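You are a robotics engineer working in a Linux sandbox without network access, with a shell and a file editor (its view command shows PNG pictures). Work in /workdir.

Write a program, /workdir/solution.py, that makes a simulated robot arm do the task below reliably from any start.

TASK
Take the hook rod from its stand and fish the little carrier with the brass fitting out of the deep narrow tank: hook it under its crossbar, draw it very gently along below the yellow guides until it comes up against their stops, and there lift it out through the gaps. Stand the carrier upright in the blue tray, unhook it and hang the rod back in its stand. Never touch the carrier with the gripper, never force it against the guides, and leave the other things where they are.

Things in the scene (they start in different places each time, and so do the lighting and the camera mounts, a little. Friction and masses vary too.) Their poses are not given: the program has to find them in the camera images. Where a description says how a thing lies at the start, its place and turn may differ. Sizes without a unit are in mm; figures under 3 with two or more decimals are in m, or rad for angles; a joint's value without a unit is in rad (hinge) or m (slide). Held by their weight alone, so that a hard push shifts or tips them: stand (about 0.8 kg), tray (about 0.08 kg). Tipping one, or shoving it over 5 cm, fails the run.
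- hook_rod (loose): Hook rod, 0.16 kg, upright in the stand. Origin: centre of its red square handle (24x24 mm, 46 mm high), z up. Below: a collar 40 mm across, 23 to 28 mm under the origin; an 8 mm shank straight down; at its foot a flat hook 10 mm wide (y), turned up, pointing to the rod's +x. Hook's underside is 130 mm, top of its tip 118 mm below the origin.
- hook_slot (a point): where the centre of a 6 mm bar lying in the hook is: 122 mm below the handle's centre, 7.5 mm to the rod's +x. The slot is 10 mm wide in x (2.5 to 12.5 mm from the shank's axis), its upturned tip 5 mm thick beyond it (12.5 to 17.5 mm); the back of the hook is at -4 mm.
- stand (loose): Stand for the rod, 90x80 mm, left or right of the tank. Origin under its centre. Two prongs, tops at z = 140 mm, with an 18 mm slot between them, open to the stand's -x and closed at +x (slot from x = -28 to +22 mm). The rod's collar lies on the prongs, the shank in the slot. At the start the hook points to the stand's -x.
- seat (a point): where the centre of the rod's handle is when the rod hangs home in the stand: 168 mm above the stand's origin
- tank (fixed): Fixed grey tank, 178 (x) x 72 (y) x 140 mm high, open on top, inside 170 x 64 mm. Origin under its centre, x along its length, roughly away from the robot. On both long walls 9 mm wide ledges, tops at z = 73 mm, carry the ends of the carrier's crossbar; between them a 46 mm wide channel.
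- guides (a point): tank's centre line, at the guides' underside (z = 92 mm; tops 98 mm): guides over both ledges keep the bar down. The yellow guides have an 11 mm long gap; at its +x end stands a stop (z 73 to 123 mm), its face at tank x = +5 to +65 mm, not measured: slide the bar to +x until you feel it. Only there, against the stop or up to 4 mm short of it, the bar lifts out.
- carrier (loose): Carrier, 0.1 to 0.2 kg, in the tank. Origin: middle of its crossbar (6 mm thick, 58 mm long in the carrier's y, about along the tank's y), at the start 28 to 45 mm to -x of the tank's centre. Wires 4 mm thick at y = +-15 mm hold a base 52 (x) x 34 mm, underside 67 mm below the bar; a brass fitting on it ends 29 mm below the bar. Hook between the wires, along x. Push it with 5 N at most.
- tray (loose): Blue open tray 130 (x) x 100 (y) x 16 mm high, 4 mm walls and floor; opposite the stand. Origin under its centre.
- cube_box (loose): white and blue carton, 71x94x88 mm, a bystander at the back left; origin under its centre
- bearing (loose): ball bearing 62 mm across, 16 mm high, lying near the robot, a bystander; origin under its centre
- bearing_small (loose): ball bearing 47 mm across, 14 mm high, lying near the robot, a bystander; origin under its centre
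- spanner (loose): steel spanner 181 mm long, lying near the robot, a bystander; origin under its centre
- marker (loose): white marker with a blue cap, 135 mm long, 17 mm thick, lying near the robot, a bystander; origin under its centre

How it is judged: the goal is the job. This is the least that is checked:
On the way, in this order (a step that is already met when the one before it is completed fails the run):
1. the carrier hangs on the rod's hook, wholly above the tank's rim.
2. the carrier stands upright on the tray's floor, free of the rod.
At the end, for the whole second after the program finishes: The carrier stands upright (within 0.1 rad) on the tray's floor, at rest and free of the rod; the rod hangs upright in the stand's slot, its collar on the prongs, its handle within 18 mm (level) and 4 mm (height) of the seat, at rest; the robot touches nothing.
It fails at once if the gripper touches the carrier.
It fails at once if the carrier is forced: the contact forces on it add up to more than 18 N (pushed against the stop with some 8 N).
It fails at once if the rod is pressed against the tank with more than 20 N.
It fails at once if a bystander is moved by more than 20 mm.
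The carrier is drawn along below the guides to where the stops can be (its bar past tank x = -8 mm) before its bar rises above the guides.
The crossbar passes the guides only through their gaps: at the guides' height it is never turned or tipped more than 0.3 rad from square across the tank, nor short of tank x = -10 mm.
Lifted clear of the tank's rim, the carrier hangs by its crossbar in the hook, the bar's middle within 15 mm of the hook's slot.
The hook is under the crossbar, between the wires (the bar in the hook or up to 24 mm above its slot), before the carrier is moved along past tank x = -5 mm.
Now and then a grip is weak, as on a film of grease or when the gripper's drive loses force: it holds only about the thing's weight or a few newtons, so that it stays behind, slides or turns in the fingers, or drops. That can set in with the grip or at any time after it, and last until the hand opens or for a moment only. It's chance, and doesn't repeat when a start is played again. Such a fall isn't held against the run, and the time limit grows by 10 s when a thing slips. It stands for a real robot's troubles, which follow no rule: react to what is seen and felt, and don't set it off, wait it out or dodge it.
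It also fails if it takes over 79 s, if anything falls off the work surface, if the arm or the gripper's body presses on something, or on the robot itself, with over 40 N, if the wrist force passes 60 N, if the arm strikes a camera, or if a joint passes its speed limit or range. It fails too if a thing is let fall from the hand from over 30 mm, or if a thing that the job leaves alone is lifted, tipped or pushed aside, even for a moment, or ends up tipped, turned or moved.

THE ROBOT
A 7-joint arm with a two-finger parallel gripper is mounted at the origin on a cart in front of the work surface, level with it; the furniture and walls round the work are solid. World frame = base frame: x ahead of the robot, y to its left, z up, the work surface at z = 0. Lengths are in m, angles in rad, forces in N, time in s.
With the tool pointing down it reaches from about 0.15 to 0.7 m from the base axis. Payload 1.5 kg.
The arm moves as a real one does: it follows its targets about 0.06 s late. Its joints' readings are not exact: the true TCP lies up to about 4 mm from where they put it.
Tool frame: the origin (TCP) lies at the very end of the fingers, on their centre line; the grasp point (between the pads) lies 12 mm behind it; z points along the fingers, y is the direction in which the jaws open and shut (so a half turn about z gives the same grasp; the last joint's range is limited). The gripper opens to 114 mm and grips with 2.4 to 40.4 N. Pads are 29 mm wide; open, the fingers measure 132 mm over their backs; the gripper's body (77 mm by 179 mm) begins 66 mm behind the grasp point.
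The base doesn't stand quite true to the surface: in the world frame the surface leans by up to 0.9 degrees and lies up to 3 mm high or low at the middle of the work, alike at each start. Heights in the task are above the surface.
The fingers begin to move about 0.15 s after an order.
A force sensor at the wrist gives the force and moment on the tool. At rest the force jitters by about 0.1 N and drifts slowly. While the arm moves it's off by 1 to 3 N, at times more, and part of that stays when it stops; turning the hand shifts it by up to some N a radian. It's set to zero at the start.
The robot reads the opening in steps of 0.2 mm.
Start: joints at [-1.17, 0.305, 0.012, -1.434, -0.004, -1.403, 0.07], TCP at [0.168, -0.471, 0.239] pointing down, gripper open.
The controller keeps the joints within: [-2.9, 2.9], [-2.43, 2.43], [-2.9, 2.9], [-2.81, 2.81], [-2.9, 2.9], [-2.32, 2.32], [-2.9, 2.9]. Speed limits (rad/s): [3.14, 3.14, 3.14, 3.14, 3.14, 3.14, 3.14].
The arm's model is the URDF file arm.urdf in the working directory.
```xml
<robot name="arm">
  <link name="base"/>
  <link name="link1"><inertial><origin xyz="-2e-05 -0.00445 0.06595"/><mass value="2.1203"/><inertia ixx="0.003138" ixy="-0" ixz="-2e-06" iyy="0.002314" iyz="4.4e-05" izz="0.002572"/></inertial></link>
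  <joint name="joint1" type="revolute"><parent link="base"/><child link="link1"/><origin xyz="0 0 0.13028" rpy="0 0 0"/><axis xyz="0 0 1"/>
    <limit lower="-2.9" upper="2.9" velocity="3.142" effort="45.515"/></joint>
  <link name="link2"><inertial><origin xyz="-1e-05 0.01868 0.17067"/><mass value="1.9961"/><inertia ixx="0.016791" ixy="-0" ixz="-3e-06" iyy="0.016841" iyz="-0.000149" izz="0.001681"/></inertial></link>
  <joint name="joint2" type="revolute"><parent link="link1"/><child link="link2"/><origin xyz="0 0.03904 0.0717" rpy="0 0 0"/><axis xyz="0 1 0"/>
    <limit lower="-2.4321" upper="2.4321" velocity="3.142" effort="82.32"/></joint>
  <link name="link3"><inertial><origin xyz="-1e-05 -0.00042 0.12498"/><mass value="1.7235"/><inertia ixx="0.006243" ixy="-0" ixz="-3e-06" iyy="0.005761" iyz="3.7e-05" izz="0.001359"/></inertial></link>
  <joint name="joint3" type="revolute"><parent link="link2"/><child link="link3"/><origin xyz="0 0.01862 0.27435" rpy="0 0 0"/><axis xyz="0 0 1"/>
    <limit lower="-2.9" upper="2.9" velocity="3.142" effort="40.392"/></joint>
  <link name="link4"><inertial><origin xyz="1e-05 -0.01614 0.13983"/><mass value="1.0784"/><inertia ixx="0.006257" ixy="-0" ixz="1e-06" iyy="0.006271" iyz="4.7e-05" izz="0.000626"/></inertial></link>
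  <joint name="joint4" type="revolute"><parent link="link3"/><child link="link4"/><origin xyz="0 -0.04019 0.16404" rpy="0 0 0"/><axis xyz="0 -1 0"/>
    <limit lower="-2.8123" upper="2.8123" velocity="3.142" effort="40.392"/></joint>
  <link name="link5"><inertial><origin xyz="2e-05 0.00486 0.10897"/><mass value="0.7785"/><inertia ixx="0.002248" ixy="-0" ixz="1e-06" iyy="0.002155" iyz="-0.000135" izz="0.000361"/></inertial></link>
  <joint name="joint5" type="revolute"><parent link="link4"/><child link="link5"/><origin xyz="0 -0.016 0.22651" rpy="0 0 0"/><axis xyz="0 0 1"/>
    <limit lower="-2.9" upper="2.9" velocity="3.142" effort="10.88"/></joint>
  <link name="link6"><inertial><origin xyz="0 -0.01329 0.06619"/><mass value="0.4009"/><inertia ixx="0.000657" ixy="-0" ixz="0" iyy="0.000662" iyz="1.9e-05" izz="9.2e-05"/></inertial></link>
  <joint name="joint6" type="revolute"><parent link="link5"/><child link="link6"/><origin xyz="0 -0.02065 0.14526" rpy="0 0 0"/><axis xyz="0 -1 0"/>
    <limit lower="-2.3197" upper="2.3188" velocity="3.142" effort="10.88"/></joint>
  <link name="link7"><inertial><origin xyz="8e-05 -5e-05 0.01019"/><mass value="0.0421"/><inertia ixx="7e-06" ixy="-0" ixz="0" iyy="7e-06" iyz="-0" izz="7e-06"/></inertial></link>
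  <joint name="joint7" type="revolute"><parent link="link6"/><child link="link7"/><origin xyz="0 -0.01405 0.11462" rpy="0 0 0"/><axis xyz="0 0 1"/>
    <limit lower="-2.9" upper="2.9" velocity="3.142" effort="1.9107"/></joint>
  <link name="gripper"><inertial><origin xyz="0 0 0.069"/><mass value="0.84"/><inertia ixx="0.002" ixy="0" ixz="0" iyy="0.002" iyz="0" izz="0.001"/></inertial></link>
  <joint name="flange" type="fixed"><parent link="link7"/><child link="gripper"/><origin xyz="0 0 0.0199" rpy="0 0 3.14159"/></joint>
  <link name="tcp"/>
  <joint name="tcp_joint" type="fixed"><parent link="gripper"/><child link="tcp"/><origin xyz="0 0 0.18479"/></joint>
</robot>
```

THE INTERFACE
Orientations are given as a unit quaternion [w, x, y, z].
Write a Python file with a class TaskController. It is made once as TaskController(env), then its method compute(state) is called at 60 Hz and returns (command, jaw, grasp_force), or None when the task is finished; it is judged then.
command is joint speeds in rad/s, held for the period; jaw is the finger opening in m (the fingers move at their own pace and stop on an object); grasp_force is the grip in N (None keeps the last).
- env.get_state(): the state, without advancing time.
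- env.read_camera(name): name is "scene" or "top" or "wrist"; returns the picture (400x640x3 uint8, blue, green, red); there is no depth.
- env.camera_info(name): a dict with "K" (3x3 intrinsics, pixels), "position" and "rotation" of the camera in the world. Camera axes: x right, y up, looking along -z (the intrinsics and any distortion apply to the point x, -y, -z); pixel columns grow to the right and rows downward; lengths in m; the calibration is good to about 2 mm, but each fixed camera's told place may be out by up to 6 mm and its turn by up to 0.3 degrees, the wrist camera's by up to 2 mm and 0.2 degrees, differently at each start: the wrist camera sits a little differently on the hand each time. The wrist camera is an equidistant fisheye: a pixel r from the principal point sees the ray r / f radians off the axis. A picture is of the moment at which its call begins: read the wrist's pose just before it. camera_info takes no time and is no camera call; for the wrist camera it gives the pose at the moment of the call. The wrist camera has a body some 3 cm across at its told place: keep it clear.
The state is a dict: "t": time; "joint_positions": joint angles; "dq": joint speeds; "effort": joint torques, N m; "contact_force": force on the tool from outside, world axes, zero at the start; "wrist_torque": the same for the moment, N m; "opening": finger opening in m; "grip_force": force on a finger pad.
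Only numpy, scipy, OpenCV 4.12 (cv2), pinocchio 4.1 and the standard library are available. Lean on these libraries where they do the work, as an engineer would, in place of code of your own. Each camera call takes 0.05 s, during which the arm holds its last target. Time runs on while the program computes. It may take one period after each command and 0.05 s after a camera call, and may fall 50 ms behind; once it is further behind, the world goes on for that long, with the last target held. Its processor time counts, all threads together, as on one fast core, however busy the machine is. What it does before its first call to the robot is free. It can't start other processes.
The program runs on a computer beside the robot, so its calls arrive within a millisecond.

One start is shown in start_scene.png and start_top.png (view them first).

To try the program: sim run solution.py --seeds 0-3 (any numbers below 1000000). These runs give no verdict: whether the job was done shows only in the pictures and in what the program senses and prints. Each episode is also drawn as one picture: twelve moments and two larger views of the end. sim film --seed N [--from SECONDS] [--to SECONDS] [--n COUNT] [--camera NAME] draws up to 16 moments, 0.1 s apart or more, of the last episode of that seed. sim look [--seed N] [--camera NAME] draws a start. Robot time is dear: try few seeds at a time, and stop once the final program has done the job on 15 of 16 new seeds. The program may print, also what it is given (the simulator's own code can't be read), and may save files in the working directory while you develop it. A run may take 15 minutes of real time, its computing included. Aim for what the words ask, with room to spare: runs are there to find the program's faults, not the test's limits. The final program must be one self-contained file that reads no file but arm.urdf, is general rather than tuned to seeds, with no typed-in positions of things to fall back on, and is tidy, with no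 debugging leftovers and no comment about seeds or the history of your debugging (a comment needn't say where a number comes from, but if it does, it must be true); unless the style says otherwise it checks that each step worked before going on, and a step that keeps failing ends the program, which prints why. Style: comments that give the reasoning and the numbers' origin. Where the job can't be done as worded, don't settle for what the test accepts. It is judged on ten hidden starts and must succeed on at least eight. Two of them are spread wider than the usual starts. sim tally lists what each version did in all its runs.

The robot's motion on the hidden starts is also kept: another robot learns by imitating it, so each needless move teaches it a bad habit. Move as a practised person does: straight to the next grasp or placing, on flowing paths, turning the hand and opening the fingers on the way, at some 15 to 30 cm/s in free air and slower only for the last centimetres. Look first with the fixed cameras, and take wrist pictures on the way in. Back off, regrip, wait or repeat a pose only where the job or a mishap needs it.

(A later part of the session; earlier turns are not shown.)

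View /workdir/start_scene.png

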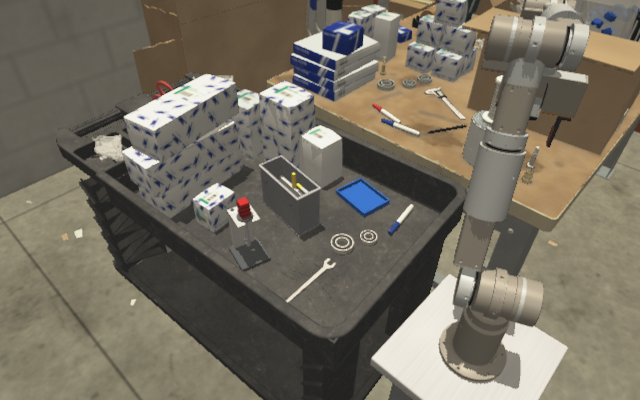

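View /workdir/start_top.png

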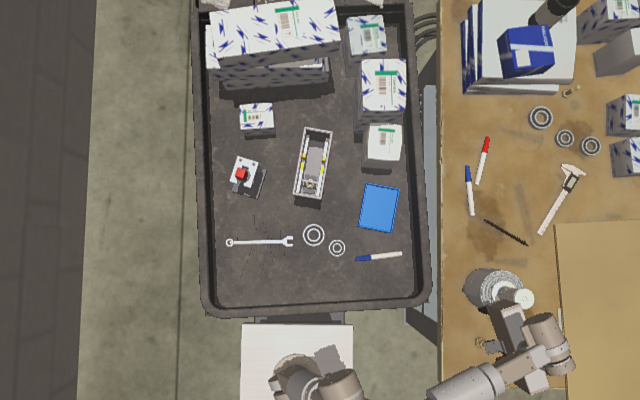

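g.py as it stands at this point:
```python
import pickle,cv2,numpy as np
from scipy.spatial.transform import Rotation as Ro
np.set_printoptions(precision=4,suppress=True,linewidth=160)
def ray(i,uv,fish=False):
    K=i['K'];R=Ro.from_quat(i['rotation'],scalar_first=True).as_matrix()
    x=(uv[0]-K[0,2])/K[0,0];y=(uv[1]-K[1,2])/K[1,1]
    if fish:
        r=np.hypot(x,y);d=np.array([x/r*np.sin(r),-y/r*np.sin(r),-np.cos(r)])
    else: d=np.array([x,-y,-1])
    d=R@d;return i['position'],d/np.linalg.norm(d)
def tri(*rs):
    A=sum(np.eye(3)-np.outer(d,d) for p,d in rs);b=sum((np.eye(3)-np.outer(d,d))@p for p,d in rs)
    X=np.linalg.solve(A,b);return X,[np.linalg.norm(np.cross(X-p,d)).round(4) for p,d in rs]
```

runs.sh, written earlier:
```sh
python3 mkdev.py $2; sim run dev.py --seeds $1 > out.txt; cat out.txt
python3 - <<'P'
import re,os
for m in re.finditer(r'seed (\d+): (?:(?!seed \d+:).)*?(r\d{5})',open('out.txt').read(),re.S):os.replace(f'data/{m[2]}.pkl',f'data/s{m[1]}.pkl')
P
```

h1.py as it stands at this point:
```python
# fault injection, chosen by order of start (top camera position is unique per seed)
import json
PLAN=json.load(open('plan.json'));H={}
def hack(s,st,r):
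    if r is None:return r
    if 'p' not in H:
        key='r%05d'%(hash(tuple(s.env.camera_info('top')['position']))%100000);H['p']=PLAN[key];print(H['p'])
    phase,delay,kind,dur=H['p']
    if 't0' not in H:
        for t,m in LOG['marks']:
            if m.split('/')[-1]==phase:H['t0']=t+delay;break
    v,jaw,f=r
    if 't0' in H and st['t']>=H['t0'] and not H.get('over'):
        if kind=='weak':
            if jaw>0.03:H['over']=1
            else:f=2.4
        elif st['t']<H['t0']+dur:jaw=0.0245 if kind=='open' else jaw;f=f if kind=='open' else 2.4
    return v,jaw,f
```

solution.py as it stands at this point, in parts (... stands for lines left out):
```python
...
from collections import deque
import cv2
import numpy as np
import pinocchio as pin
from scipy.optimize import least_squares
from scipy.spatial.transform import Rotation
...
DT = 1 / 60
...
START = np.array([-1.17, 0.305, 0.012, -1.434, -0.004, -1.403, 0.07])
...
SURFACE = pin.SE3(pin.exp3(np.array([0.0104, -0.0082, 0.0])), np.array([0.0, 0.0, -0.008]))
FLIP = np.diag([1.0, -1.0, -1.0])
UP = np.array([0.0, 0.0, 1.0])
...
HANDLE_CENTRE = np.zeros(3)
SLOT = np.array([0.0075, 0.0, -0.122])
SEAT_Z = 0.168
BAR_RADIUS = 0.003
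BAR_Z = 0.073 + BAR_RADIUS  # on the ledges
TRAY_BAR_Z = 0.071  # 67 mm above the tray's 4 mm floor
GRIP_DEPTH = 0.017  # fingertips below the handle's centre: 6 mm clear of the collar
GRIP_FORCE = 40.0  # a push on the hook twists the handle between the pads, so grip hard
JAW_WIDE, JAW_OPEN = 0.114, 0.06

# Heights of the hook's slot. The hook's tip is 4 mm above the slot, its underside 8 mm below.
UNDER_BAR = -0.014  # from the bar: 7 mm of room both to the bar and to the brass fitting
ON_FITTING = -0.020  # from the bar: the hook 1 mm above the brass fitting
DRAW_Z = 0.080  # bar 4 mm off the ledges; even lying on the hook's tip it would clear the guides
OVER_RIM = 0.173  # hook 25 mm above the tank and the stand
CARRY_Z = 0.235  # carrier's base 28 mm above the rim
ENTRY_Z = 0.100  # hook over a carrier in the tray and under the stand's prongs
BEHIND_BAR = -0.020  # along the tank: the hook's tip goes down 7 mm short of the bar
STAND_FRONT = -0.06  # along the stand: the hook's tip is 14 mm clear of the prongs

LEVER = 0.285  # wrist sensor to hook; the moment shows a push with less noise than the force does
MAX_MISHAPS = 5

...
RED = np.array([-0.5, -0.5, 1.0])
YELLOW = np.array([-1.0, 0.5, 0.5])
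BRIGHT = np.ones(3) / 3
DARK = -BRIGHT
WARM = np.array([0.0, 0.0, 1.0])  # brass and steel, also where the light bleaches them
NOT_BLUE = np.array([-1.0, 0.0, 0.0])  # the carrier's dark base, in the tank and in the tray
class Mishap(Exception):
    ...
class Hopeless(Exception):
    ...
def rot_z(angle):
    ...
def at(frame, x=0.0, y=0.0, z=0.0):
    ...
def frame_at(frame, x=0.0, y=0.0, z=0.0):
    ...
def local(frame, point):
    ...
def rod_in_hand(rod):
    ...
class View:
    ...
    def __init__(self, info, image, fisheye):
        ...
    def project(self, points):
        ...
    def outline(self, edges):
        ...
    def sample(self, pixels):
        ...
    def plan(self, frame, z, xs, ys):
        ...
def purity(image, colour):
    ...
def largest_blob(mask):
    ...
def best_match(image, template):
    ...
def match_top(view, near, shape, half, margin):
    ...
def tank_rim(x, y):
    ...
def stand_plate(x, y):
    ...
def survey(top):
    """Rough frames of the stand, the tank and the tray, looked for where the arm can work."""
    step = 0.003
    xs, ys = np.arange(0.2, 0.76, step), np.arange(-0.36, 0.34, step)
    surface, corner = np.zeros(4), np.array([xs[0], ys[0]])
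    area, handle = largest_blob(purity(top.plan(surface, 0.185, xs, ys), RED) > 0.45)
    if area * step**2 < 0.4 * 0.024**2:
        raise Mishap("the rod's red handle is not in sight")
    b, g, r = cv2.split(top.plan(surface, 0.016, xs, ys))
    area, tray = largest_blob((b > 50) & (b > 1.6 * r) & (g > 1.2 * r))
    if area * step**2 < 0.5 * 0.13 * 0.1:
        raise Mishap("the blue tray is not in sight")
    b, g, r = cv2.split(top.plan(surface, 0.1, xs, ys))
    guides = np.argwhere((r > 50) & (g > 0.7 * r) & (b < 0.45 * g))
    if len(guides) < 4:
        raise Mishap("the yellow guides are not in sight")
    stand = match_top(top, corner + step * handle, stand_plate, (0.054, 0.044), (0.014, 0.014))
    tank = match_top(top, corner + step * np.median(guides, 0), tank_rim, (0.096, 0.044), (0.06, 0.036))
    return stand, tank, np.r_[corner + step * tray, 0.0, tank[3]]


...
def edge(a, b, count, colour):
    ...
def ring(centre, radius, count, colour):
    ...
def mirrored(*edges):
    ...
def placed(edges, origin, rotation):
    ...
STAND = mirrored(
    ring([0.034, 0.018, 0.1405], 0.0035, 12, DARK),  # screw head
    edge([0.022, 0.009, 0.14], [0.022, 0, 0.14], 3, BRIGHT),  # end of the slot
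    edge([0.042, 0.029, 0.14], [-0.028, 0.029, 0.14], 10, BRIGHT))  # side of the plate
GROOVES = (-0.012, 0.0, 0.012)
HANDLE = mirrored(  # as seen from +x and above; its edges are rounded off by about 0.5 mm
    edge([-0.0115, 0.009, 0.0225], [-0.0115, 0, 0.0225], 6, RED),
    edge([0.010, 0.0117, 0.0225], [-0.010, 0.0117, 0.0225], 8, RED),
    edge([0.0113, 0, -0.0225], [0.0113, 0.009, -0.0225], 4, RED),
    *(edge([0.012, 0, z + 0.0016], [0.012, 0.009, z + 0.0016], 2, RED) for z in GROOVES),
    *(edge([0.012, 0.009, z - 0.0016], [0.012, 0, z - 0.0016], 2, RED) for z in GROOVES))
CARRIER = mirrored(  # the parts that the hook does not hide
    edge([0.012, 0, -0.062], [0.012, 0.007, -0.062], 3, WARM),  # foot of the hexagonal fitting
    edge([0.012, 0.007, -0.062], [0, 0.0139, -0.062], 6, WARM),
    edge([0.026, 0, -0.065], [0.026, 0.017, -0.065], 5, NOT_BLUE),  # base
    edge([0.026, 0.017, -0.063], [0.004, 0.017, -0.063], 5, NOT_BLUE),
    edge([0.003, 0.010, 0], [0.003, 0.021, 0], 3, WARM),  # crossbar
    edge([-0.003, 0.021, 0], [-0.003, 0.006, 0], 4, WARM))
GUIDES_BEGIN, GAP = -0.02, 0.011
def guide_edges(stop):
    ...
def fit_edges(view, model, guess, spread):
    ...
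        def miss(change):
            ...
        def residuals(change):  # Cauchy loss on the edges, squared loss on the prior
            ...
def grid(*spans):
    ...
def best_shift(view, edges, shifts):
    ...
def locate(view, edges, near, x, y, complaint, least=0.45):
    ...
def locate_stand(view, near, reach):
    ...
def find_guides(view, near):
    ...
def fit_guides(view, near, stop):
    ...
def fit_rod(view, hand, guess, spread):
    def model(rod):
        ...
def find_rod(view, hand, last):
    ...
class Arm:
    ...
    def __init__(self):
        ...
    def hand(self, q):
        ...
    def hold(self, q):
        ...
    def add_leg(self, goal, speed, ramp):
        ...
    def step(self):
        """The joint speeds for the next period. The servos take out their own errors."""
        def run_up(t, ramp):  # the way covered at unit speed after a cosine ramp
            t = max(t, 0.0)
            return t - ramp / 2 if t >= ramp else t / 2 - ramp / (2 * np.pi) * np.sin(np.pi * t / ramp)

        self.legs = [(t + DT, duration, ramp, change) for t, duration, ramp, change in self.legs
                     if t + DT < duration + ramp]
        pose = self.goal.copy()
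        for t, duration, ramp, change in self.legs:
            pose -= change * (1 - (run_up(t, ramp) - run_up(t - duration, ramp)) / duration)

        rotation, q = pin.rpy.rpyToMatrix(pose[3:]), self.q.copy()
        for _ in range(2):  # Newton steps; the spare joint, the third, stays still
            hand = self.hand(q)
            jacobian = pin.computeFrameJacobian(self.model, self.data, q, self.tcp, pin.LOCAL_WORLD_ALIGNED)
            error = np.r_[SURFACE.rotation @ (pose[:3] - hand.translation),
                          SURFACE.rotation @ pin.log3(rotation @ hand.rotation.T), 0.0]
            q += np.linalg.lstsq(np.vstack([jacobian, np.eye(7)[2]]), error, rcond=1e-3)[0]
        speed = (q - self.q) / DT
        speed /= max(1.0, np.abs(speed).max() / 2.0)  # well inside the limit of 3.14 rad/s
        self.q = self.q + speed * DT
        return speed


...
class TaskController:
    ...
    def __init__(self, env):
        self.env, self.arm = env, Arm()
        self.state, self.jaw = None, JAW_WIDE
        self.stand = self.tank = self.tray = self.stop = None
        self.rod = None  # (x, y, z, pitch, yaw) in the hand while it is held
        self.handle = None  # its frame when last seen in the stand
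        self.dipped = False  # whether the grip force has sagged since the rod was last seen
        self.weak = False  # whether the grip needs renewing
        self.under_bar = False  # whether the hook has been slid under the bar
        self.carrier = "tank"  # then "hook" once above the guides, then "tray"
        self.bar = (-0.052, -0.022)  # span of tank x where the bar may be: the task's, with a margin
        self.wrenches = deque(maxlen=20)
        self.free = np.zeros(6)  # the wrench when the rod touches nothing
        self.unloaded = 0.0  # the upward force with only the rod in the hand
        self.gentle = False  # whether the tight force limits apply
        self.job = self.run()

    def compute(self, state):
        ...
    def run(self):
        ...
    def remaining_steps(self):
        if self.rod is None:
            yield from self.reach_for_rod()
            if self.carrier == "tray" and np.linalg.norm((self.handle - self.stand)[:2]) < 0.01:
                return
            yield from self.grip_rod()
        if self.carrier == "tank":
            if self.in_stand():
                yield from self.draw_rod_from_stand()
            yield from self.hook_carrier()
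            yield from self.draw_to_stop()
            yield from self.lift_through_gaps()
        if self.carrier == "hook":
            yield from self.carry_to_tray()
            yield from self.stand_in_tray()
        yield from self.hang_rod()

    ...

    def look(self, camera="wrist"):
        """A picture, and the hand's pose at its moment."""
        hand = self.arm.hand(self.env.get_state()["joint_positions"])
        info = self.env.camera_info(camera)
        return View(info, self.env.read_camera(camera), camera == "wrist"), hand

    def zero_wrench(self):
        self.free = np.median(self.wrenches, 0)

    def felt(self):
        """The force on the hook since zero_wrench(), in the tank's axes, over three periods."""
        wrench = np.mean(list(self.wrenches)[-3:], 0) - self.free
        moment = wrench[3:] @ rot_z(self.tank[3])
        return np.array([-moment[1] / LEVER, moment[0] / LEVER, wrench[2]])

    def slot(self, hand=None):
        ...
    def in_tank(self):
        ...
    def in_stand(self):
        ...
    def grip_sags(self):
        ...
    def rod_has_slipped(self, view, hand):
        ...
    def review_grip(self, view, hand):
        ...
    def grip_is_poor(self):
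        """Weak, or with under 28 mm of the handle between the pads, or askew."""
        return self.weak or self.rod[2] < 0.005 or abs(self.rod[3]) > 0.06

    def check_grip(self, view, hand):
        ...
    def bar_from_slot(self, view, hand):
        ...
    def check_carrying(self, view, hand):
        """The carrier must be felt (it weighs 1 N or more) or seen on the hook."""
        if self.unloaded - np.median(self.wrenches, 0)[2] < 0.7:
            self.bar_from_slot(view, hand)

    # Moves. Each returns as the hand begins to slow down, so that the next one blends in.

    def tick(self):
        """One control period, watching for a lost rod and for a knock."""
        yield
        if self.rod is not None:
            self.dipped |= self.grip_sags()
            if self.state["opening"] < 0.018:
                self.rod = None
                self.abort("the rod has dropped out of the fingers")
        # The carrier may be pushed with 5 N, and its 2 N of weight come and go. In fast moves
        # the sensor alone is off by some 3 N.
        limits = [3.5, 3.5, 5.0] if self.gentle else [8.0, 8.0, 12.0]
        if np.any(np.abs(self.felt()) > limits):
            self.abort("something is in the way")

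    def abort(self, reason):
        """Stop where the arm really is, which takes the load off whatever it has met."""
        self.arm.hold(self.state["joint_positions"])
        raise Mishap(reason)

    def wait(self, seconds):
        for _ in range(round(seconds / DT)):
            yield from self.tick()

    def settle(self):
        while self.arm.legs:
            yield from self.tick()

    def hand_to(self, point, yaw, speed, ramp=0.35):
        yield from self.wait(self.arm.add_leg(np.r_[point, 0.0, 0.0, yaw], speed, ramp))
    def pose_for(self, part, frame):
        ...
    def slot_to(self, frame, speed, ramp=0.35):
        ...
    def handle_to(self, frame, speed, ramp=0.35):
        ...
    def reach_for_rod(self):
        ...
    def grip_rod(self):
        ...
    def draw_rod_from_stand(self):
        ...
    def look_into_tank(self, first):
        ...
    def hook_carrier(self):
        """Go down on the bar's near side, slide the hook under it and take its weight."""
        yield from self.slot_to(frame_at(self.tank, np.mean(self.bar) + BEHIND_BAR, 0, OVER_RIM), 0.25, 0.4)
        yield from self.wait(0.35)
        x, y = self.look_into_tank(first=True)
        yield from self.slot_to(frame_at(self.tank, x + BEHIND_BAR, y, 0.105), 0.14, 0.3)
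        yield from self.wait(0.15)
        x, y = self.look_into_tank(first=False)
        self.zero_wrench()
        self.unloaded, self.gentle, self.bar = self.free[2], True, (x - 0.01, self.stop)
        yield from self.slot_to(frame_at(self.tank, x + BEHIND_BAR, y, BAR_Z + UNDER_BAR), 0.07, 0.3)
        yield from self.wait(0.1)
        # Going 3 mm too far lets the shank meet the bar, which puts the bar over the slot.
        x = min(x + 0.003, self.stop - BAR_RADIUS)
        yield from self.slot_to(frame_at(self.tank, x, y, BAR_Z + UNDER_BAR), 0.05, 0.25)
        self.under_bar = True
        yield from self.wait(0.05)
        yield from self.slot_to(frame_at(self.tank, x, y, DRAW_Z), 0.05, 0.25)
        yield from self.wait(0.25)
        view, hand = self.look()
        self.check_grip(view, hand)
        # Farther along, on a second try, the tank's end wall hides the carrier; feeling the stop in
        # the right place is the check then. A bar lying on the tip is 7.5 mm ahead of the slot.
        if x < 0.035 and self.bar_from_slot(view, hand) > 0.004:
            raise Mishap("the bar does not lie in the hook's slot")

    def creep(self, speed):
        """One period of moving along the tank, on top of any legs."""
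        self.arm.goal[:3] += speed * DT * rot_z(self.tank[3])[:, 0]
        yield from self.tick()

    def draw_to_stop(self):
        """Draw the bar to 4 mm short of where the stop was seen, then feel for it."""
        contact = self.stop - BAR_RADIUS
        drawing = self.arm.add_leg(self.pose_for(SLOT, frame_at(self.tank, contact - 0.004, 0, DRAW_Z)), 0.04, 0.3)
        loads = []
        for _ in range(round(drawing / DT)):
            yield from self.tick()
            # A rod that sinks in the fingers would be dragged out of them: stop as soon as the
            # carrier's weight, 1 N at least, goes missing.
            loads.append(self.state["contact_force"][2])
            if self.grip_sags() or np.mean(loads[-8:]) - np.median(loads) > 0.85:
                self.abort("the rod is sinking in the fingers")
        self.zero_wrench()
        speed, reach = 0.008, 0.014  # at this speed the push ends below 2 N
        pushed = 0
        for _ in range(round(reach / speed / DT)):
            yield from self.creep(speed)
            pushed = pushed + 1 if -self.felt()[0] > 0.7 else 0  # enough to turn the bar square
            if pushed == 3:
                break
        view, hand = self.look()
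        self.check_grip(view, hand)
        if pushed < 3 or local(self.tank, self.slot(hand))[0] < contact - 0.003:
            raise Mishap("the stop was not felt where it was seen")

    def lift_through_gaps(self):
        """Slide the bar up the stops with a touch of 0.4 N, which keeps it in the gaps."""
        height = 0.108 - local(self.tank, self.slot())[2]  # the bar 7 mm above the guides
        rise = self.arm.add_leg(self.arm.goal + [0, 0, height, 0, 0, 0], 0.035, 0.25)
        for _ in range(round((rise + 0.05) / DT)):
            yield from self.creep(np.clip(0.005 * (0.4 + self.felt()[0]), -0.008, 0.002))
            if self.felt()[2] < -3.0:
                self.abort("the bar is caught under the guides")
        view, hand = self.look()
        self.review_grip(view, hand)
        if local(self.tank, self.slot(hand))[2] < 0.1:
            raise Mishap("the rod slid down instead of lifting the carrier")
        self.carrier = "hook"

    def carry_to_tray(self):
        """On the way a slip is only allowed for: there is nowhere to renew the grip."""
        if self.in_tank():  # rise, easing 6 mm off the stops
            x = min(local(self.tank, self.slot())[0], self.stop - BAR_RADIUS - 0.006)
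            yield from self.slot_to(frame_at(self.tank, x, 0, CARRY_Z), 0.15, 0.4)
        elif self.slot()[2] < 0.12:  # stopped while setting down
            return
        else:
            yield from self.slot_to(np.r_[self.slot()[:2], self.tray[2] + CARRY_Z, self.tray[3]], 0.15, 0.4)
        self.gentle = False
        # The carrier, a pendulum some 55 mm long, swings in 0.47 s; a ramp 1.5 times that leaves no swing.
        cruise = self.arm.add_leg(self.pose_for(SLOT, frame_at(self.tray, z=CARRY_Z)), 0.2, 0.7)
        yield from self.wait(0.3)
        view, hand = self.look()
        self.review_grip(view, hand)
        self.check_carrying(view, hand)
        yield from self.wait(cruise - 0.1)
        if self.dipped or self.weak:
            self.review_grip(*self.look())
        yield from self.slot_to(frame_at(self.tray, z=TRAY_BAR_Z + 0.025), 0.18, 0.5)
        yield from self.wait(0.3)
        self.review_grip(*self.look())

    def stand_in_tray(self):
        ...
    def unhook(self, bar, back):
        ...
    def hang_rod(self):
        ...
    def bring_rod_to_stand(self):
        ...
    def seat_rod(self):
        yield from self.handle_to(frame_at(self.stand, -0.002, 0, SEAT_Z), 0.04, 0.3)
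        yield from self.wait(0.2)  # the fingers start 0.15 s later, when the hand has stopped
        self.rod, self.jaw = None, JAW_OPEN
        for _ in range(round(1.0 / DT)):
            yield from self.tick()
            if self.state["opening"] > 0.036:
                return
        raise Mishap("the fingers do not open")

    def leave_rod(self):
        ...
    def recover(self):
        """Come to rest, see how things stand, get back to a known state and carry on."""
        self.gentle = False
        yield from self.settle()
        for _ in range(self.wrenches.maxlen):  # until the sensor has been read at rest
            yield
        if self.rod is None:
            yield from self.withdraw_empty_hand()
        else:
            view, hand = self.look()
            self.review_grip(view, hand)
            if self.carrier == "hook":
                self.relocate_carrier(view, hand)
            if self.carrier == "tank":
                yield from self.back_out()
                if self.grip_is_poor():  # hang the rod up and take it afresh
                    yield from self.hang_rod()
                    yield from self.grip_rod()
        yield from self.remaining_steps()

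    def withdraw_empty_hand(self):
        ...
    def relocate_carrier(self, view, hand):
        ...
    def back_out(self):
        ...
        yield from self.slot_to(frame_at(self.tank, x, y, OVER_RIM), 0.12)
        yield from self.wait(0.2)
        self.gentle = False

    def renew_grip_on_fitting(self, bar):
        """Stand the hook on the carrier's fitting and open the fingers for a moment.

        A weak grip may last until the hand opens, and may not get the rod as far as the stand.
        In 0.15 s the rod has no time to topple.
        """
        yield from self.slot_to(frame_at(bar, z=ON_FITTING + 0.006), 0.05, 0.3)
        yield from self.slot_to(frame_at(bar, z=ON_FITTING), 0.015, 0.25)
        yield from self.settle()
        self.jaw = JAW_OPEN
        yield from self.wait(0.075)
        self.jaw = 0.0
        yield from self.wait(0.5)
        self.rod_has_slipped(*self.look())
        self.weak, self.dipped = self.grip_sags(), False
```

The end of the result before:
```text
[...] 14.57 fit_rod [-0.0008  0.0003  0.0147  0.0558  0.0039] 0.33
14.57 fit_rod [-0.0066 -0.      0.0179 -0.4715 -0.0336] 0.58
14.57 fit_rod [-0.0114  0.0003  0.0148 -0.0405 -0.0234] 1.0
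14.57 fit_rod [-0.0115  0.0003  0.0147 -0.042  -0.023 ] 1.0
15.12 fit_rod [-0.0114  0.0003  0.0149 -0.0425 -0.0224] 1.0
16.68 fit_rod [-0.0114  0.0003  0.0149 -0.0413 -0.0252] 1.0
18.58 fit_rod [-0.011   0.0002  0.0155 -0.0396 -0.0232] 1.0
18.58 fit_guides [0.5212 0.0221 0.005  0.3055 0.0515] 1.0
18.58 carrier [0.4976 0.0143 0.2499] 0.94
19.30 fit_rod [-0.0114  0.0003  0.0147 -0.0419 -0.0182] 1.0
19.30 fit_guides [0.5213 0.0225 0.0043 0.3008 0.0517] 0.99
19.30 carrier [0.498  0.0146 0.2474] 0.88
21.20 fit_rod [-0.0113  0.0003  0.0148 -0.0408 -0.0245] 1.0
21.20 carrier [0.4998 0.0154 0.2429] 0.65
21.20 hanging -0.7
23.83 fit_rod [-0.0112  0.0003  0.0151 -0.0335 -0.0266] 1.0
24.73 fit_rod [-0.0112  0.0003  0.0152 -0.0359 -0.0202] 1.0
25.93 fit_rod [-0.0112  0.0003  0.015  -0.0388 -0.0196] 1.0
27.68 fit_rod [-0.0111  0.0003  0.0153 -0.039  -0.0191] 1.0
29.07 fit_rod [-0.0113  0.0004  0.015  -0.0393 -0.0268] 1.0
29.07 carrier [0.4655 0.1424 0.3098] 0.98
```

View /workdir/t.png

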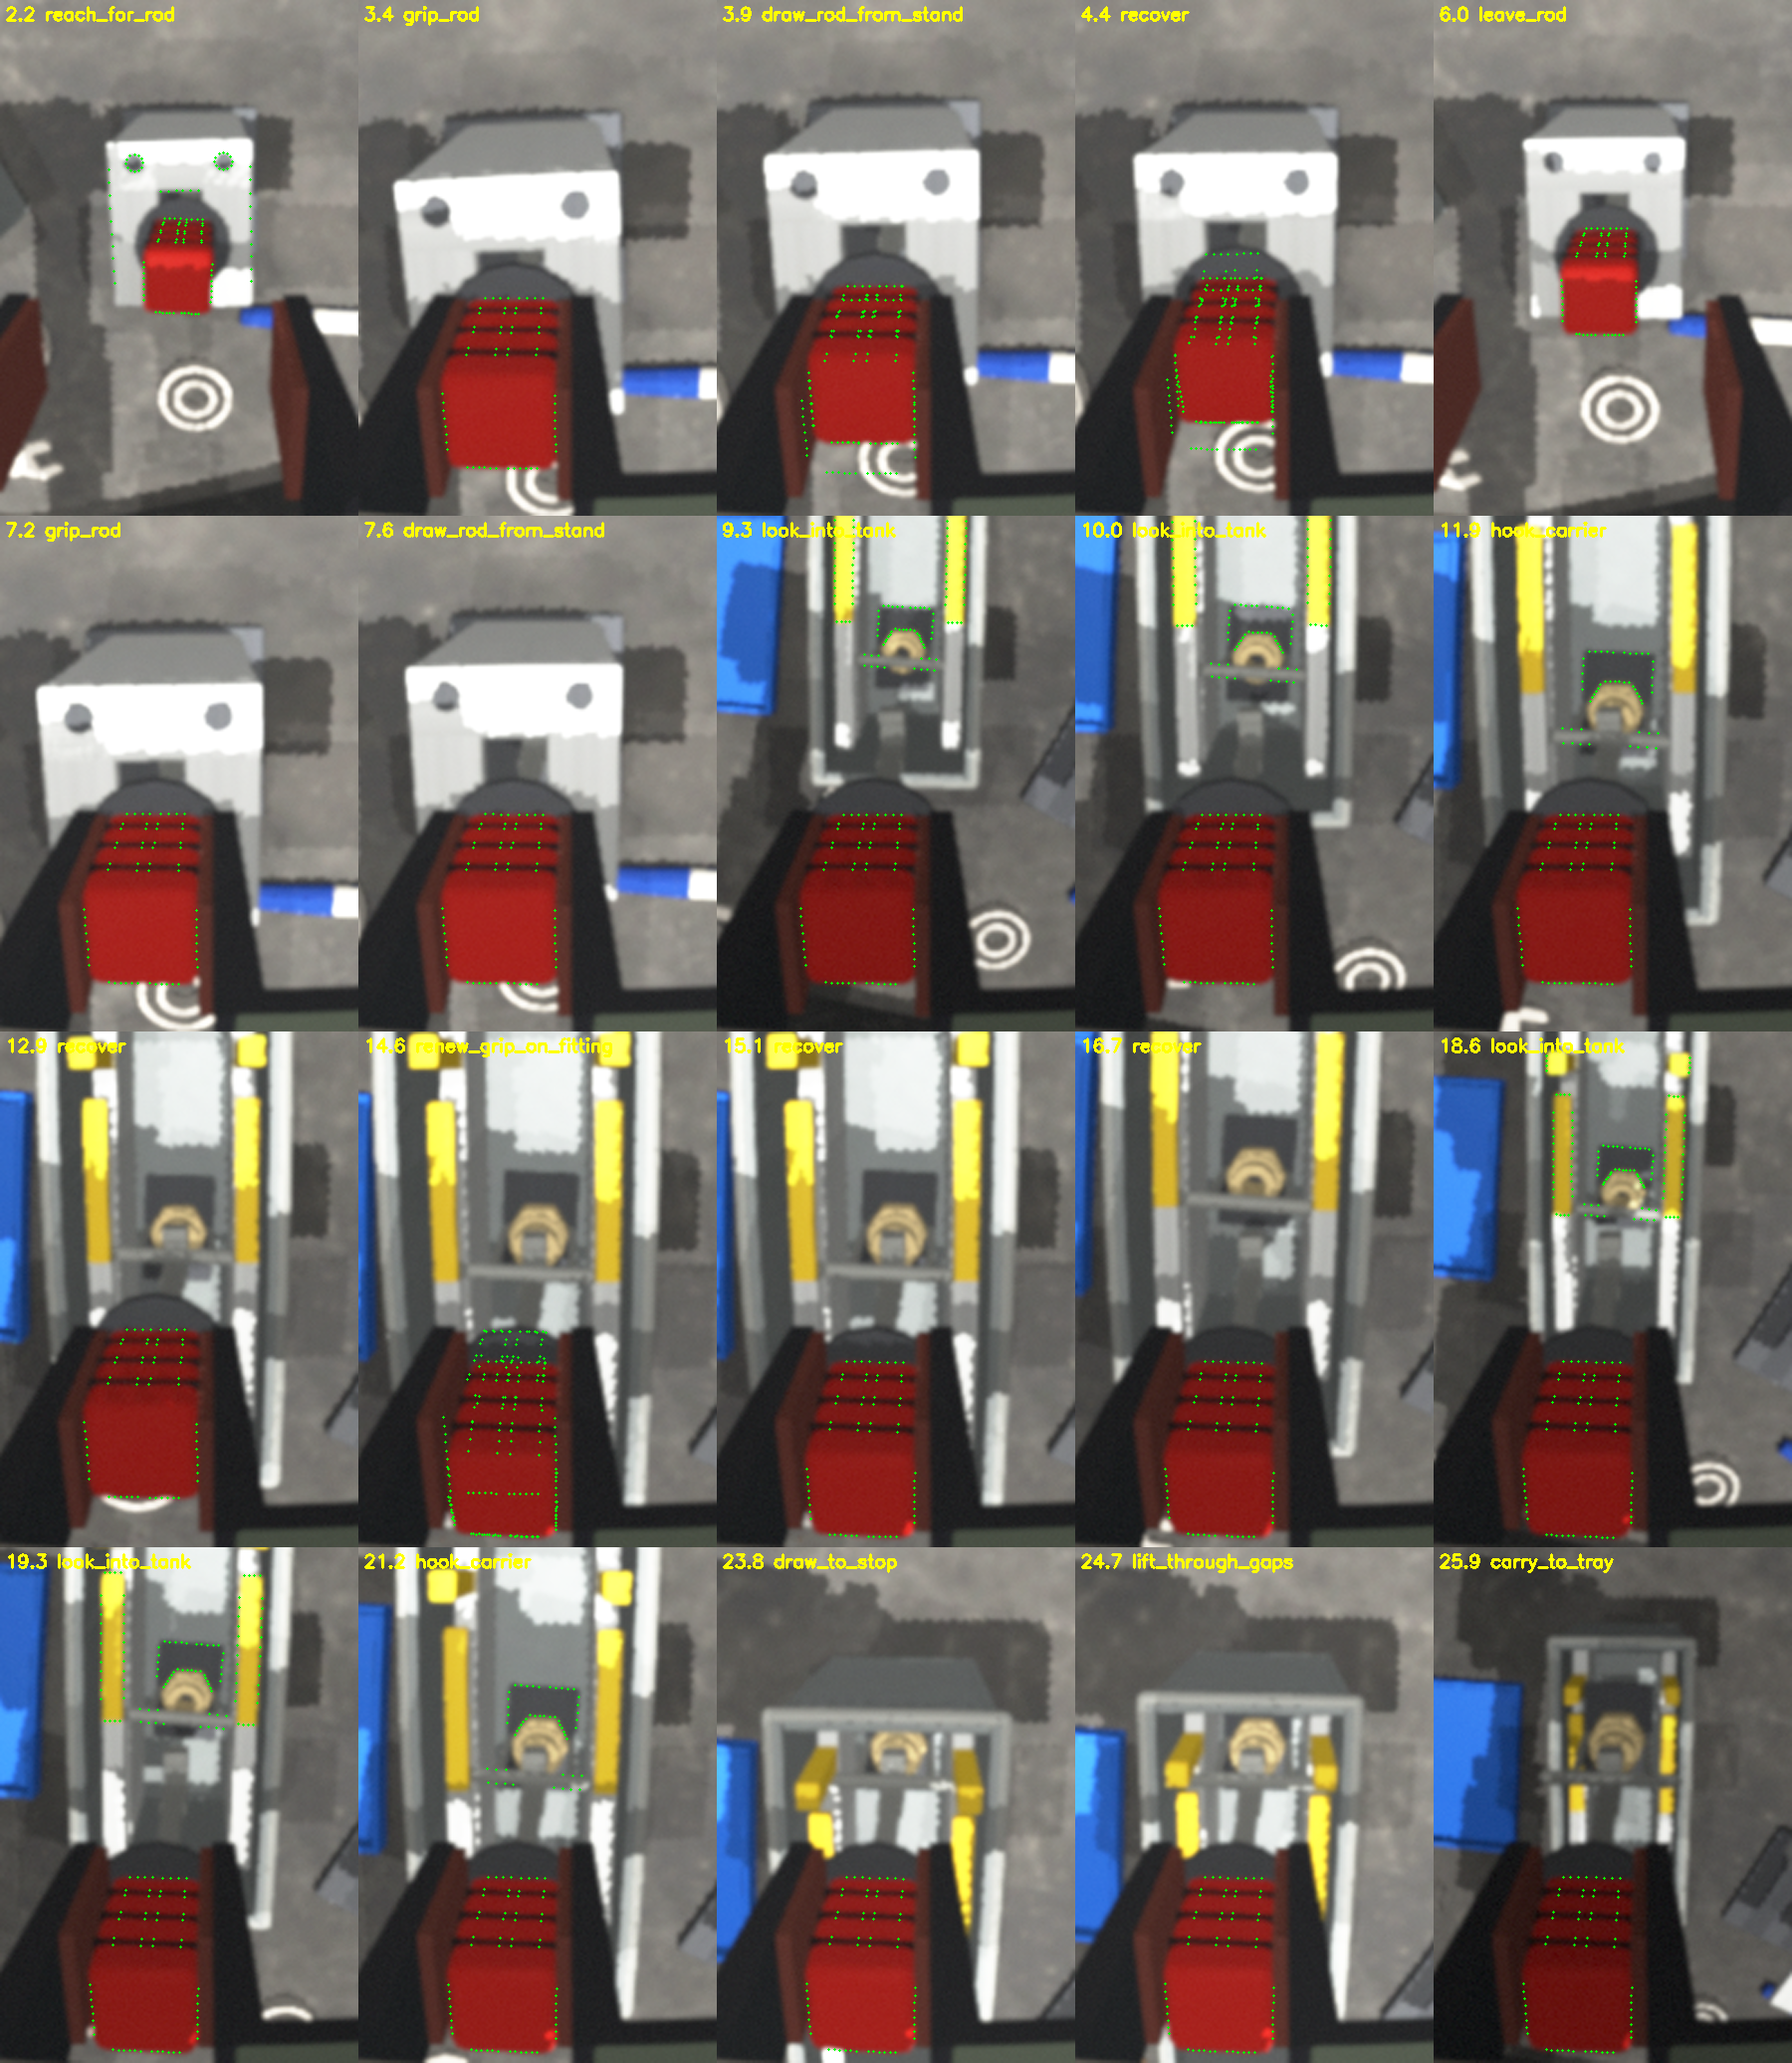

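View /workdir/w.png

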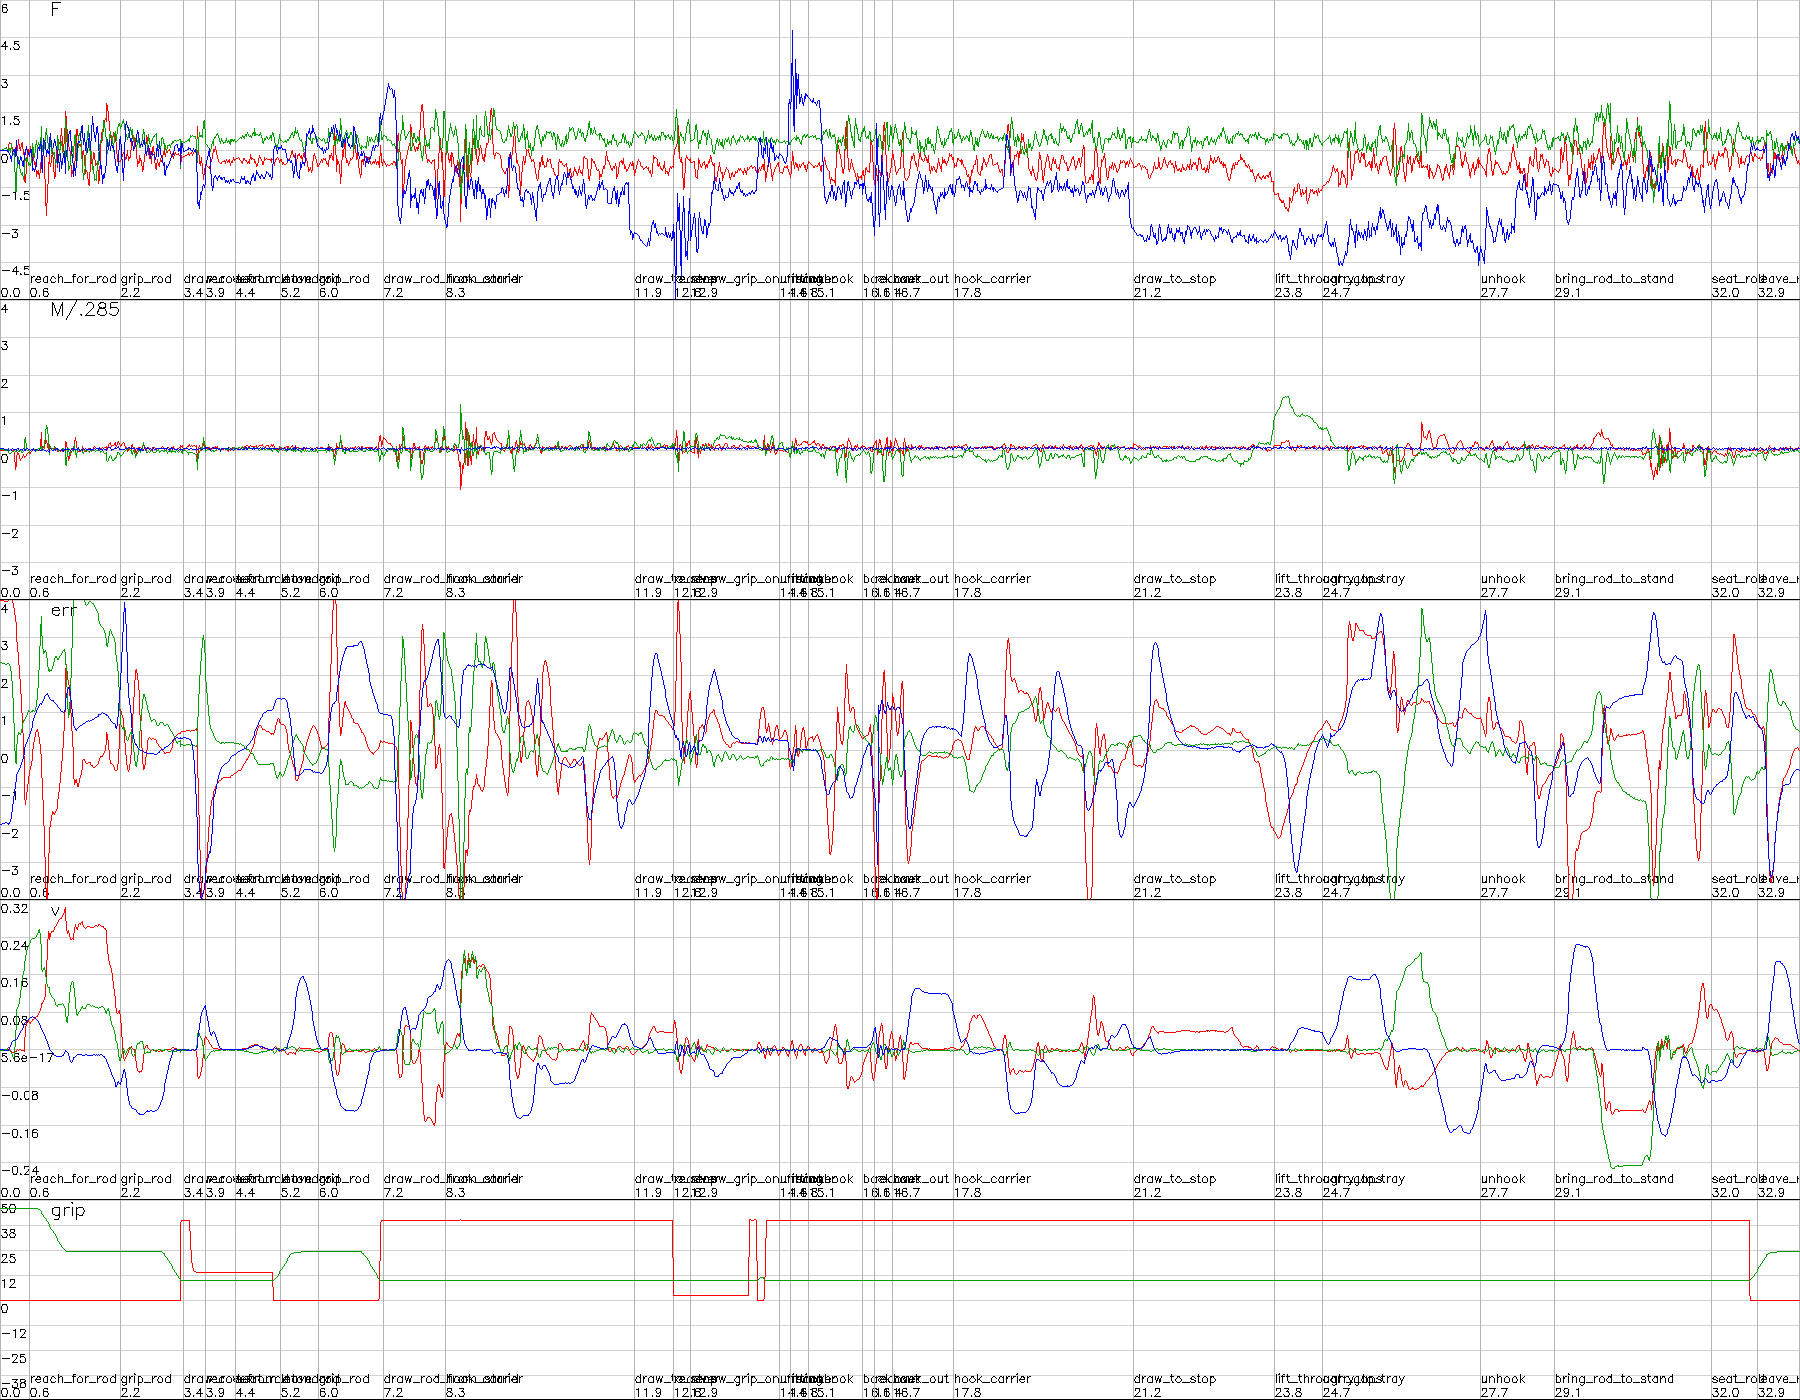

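```bash
cd /workdir; python3 - <<'E'
from g import *
d=pickle.load(open('data/p0.pkl','rb'));print('tall box',tri(ray(d['top'][0],(370,111.4)),ray(d['scene'][0],(295.7,104.9))))
s=open('solution.py').read()
def rep(a,b):
    global s
    assert s.count(a)==1,(s.count(a),a)
    s=s.replace(a,b)
def between(a,b,new):
    global s
    i=s.index(a);j=s.index(b,i) if b else len(s)
    s=s[:i]+new+s[j:]
rep("np.arange(0.2, 0.76, step)","np.arange(0.2, 0.8, step)")
rep("ENTRY_Z = 0.100 ","CARRY_REACH = 0.63  # from the base axis; at that height the arm is straight at 0.67 m\nENTRY_Z = 0.100 ")
between("        for _ in range(2):  # Newton","        speed = (q",'''        for _ in range(2):  # damped Newton steps; the spare joint, the third, stays still
            hand = self.hand(q)
            jacobian = pin.computeFrameJacobian(self.model, self.data, q, self.tcp, pin.LOCAL_WORLD_ALIGNED)
            jacobian[:, 2] = 0
            error = np.r_[SURFACE.rotation @ (pose[:3] - hand.translation),
                          SURFACE.rotation @ pin.log3(rotation @ hand.rotation.T)]
            q += np.linalg.solve(jacobian.T @ jacobian + 1e-4 * np.eye(7), jacobian.T @ error)
            q[3] = min(q[3], -0.15)  # the elbow never straightens
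''')
rep('''        self.free = np.zeros(6)  # the wrench when the rod touches nothing
        self.unloaded = 0.0  # the upward force with only the rod in the hand
''','''        # The sensor's reading with nothing touched: its moment, and its upward force with the 0.16 kg rod held.
        self.free_moment, self.free_lift = np.zeros(3), -1.57
''')
between("    def zero_wrench","    def slot(",'''    def zero_moment(self):
        self.free_moment = np.median(self.wrenches, 0)[3:]

    def felt(self):
        """The force on the hook in the tank's axes, over three periods."""
        wrench = np.mean(list(self.wrenches)[-3:], 0)
        moment = (wrench[3:] - self.free_moment) @ rot_z(self.tank[3])
        return np.array([-moment[1] / LEVER, moment[0] / LEVER, wrench[2] - self.free_lift])

''')
s=s.replace("zero_wrench","zero_moment")
rep("self.unloaded - np.median","self.free_lift - np.median")
rep("self.unloaded, self.gentle, self.bar = self.free[2], True,","self.gentle, self.bar = True,")
rep("        self.under_bar = True\n","        self.under_bar, self.free_lift = True, np.median(self.wrenches, 0)[2]\n")
rep('''            if self.felt()[2] < -3.0:
                self.abort("the bar is caught under the guides")
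''','')
between("    def tick","    def wait",'''    def tick(self):
        """One control period, watching for a lost rod and for a knock."""
        yield
        if self.rod is not None:
            if self.state["opening"] < 0.018:
                self.rod = None
                self.abort("the rod has dropped out of the fingers")
            if self.grip_sags() and not (self.dipped or self.weak):
                self.dipped = True
                if self.under_bar and self.carrier == "tank" or self.in_stand():
                    self.abort("the grip's force is failing")  # stay where the rod would come to rest
        # The carrier may be pushed with 5 N, and its 2 N of weight come and go. In fast moves
        # the sensor alone is off by some 3 N.
        limits = [3.5, 3.5, 5.0] if self.gentle else [8.0, 8.0, 12.0]
        if np.any(np.abs(self.felt()) > limits):
            # Aiming at where the arm really is takes the load off whatever it has met.
            self.arm.hold(self.state["joint_positions"])
            raise Mishap("something is in the way")

    def abort(self, reason):
        self.arm.hold(self.arm.q)
        raise Mishap(reason)

''')
rep("if self.grip_sags() or np.mean(loads","if np.mean(loads")
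rep('''28 mm of the handle between the pads, or askew."""
        return self.weak or self.rod[2] < 0.005 or abs(self.rod[3]) > 0.06''','''28 mm of the handle between the pads, off their middle or askew."""
        x, _, z, pitch, _ = self.rod
        return self.weak or z < 0.005 or abs(x) > 0.008 or abs(pitch) > 0.06''')
between("        if self.in_tank():  # rise, easing","        elif self.slot()[2] < 0.12",'''        if self.in_tank():
            # Rise, easing 6 mm off the stops, or as far back over the guides as the arm's reach needs.
            within_reach = CARRY_REACH - np.linalg.norm(self.tank[:2])
            x = max(min(local(self.tank, self.slot())[0], self.stop - BAR_RADIUS - 0.006, within_reach), -0.05)
            yield from self.slot_to(frame_at(self.tank, x, 0, CARRY_Z), 0.15, 0.4)
''')
between("        A weak grip may last until the hand opens, and may",None,'''        A weak grip may last until the hand opens, and may not get the rod as far as the stand.
        The rod begins to topple at once, so the shorter opening is tried first.
        """
        yield from self.slot_to(frame_at(bar, z=ON_FITTING + 0.006), 0.05, 0.3)
        yield from self.slot_to(frame_at(bar, z=ON_FITTING), 0.015, 0.25)
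        yield from self.settle()
        for opening_time in (0.05, 0.085):
            self.jaw = JAW_OPEN
            yield from self.wait(opening_time)
            self.jaw = 0.0
            yield from self.wait(0.5)
            if not self.grip_sags():
                break
        self.rod_has_slipped(*self.look())
        self.weak, self.dipped = self.grip_sags(), False
''')
# the grip is released on purpose from here on
rep('''        self.rod, self.jaw = None, JAW_OPEN
''','''        self.rod, self.jaw = None, JAW_OPEN
''')
rep('''"""Come to rest, see how things stand, get back to a known state and carry on."""
''','''"""Come to rest, see how things stand, get back to a known state and carry on."""
''')
open('solution.py','w').write(s)
E
cat >> h1.py <<'E'
E
python3 - <<'E'
import json
json.dump({"r87705":["none",0,"weak",0],"r96225":["lift_through_gaps",0.15,"weak",0],"r89663":["carry_to_tray",1.4,"open",0.035],"r51683":["seat_rod",-0.0,"none",0],"r70099":["draw_to_stop",0.5,"weak",0]},open('plan.json','w'))
E
sed -i "s/elif st\['t'\]<H\['t0'\]+dur/elif st['t']<H['t0']+dur/" h1.py
bash runs.sh 4,5,8,9 h1.py;  python3 summ.py 4 5 8 9
```

```text
tall box (array([ 0.7103, -0.1608,  0.2461]), [np.float64(0.0037), np.float64(0.0037)])
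seed 4: ran (23.15 s, 0.05 s of it while the program computed)
  peaks (forces smoothed over 0.04 s; joint_speed as a share of its limit): {'wrist_N': 4.24, 'joint_speed': 0.4}
  printed:
    ['none', 0, 'weak', 0]
    r87705
seed 5: ran (37.0 s, 0.07 s of it while the program computed)
  peaks (forces smoothed over 0.04 s; joint_speed as a share of its limit): {'wrist_N': 4.39, 'joint_speed': 0.23}
  printed:
    ['draw_to_stop', 0.5, 'weak', 0]
    At 9.0 s: the grip's force is failing.
    r70099
seed 8: ran (16.58 s, 0.05 s of it while the program computed)
  peaks (forces smoothed over 0.04 s; joint_speed as a share of its limit): {'wrist_N': 4.51, 'joint_speed': 0.26}
  printed:
    ['lift_through_gaps', 0.15, 'weak', 0]
    At 11.8 s: the grip's force is failing.
    At 14.0 s: something is in the way.
    At 14.4 s: something is in the way.
    At 14.8 s: something is in the way.
    At 15.2 s: something is in the way.
    Giving up: too many steps have failed.
    r96225
seed 9: ran (23.17 s, 0.07 s of it while the program computed)
  peaks (forces smoothed over 0.04 s; joint_speed as a share of its limit): {'wrist_N': 4.51, 'joint_speed': 0.32}
  printed:
    ['carry_to_tray', 1.4, 'open', 0.035]
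    r89663
seed 4 drawn, picture: /workdir/pics/film_33_4.png
seed 5 drawn, picture: /workdir/pics/film_33_5.png
seed 8 drawn, picture: /workdir/pics/film_33_8.png
seed 9 drawn, picture: /workdir/pics/film_33_9.png
4 run
== 4 T=21.7 stand [ 0.5677  0.0583 -0.0015 -0.2884] tank [ 0.6332 -0.0822 -0.0015  0.2875] stop 0.0592
  q {'stand c': 1.0, 'rod is ': 0.7, 'fit_rod': 1.0, 'fit_guides': 0.93, 'carrier': 0.71, 'rod doe': 0.9} gentle peak [1.5 0.2 2.3] other [1.  0.9 3. ]
  rod [-0.001  -0.0002  0.0154  0.0057  0.0017] dev [0.0005 0.0001 0.001  0.0079 0.0046]
  pickup -0.0 w 1.2 at [ 0.606  -0.0888] [' -1.0']
  felt [ 2.0084 -0.0468 80.009 ] push in gap [1.2 1.4 0.8 0.5 0.5 0.6]
== 5 T=35.5 stand [ 0.5104 -0.2372 -0.0013 -0.1482] tank [ 0.6326 -0.0364 -0.0013 -0.0624] stop 0.0332
  q {'stand c': 0.94, 'rod is ': 0.63, 'fit_rod': 0.35, 'fit_guides': 1.0, 'carrier': 0.71, 'rod doe': 0.9} gentle peak [1.6 0.2 2.9] other [0.9 1.  3.8]
  rod [-0.0011 -0.0006  0.0157  0.0031  0.0021] dev [0.0147 0.0002 0.0064 0.5053 0.023 ]
  pickup 0.9 w 1.1 at [ 0.5937 -0.0325] [' -2.8', ' -1.4']
  GRIP LOW 9.02 10.67 [2.4 2.4 2.4 2.4 2.4 2.4 2.4 2.4 2.4 2.4 2.4 2.4]
== 8 T=15.2 stand [ 0.526   0.1389  0.0002 -0.0316] tank [ 0.584  -0.0431  0.0002 -0.0744] stop 0.0279
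  q {'stand c': 1.0, 'rod is ': 0.8, 'fit_rod': 0.55, 'fit_guides': 1.0, 'carrier': 0.85} gentle peak [1.6 0.2 6. ] other [1.2 0.9 6.4]
  rod [-0.0006  0.0006  0.0169  0.0023 -0.0013] dev [0.0047 0.0001 0.0034 0.373  0.0227]
  pickup 0.1 w 1.0 at [ 0.5459 -0.0401] [' -2.0']
  felt [ 1.9932 -0.1223 79.9106] push in gap [ 1.3  0.  -0.1  0.   0.1  0.1]
  GRIP LOW 11.83 13.52 [2.4 2.4 2.4 2.4 2.4 2.4 2.4 2.4 2.4 2.4 2.4 2.4]
== 9 T=21.7 stand [ 0.4424 -0.2424  0.0007  0.1922] tank [ 0.5224 -0.0534  0.0007 -0.1043] stop 0.0461
  q {'stand c': 0.84, 'rod is ': 0.87, 'fit_rod': 0.48, 'fit_guides': 1.0, 'carrier': 0.75, 'rod doe': 0.9} gentle peak [1.6 0.8 2.8] other [0.6 1.3 5. ]
  rod [-0.0013 -0.0011  0.0173  0.0026  0.003 ] dev [0.0097 0.0002 0.017  0.2787 0.0147]
  pickup 0.6 w 1.2 at [ 0.4923 -0.0485] [' -2.0']
  felt [ 1.7475 -0.125  79.9105] push in gap [1.2 1.5 0.7 0.8 0.7 0.5]
  GRIP LOW 13.52 13.57 [0.5 0.  0.  6.5]
```

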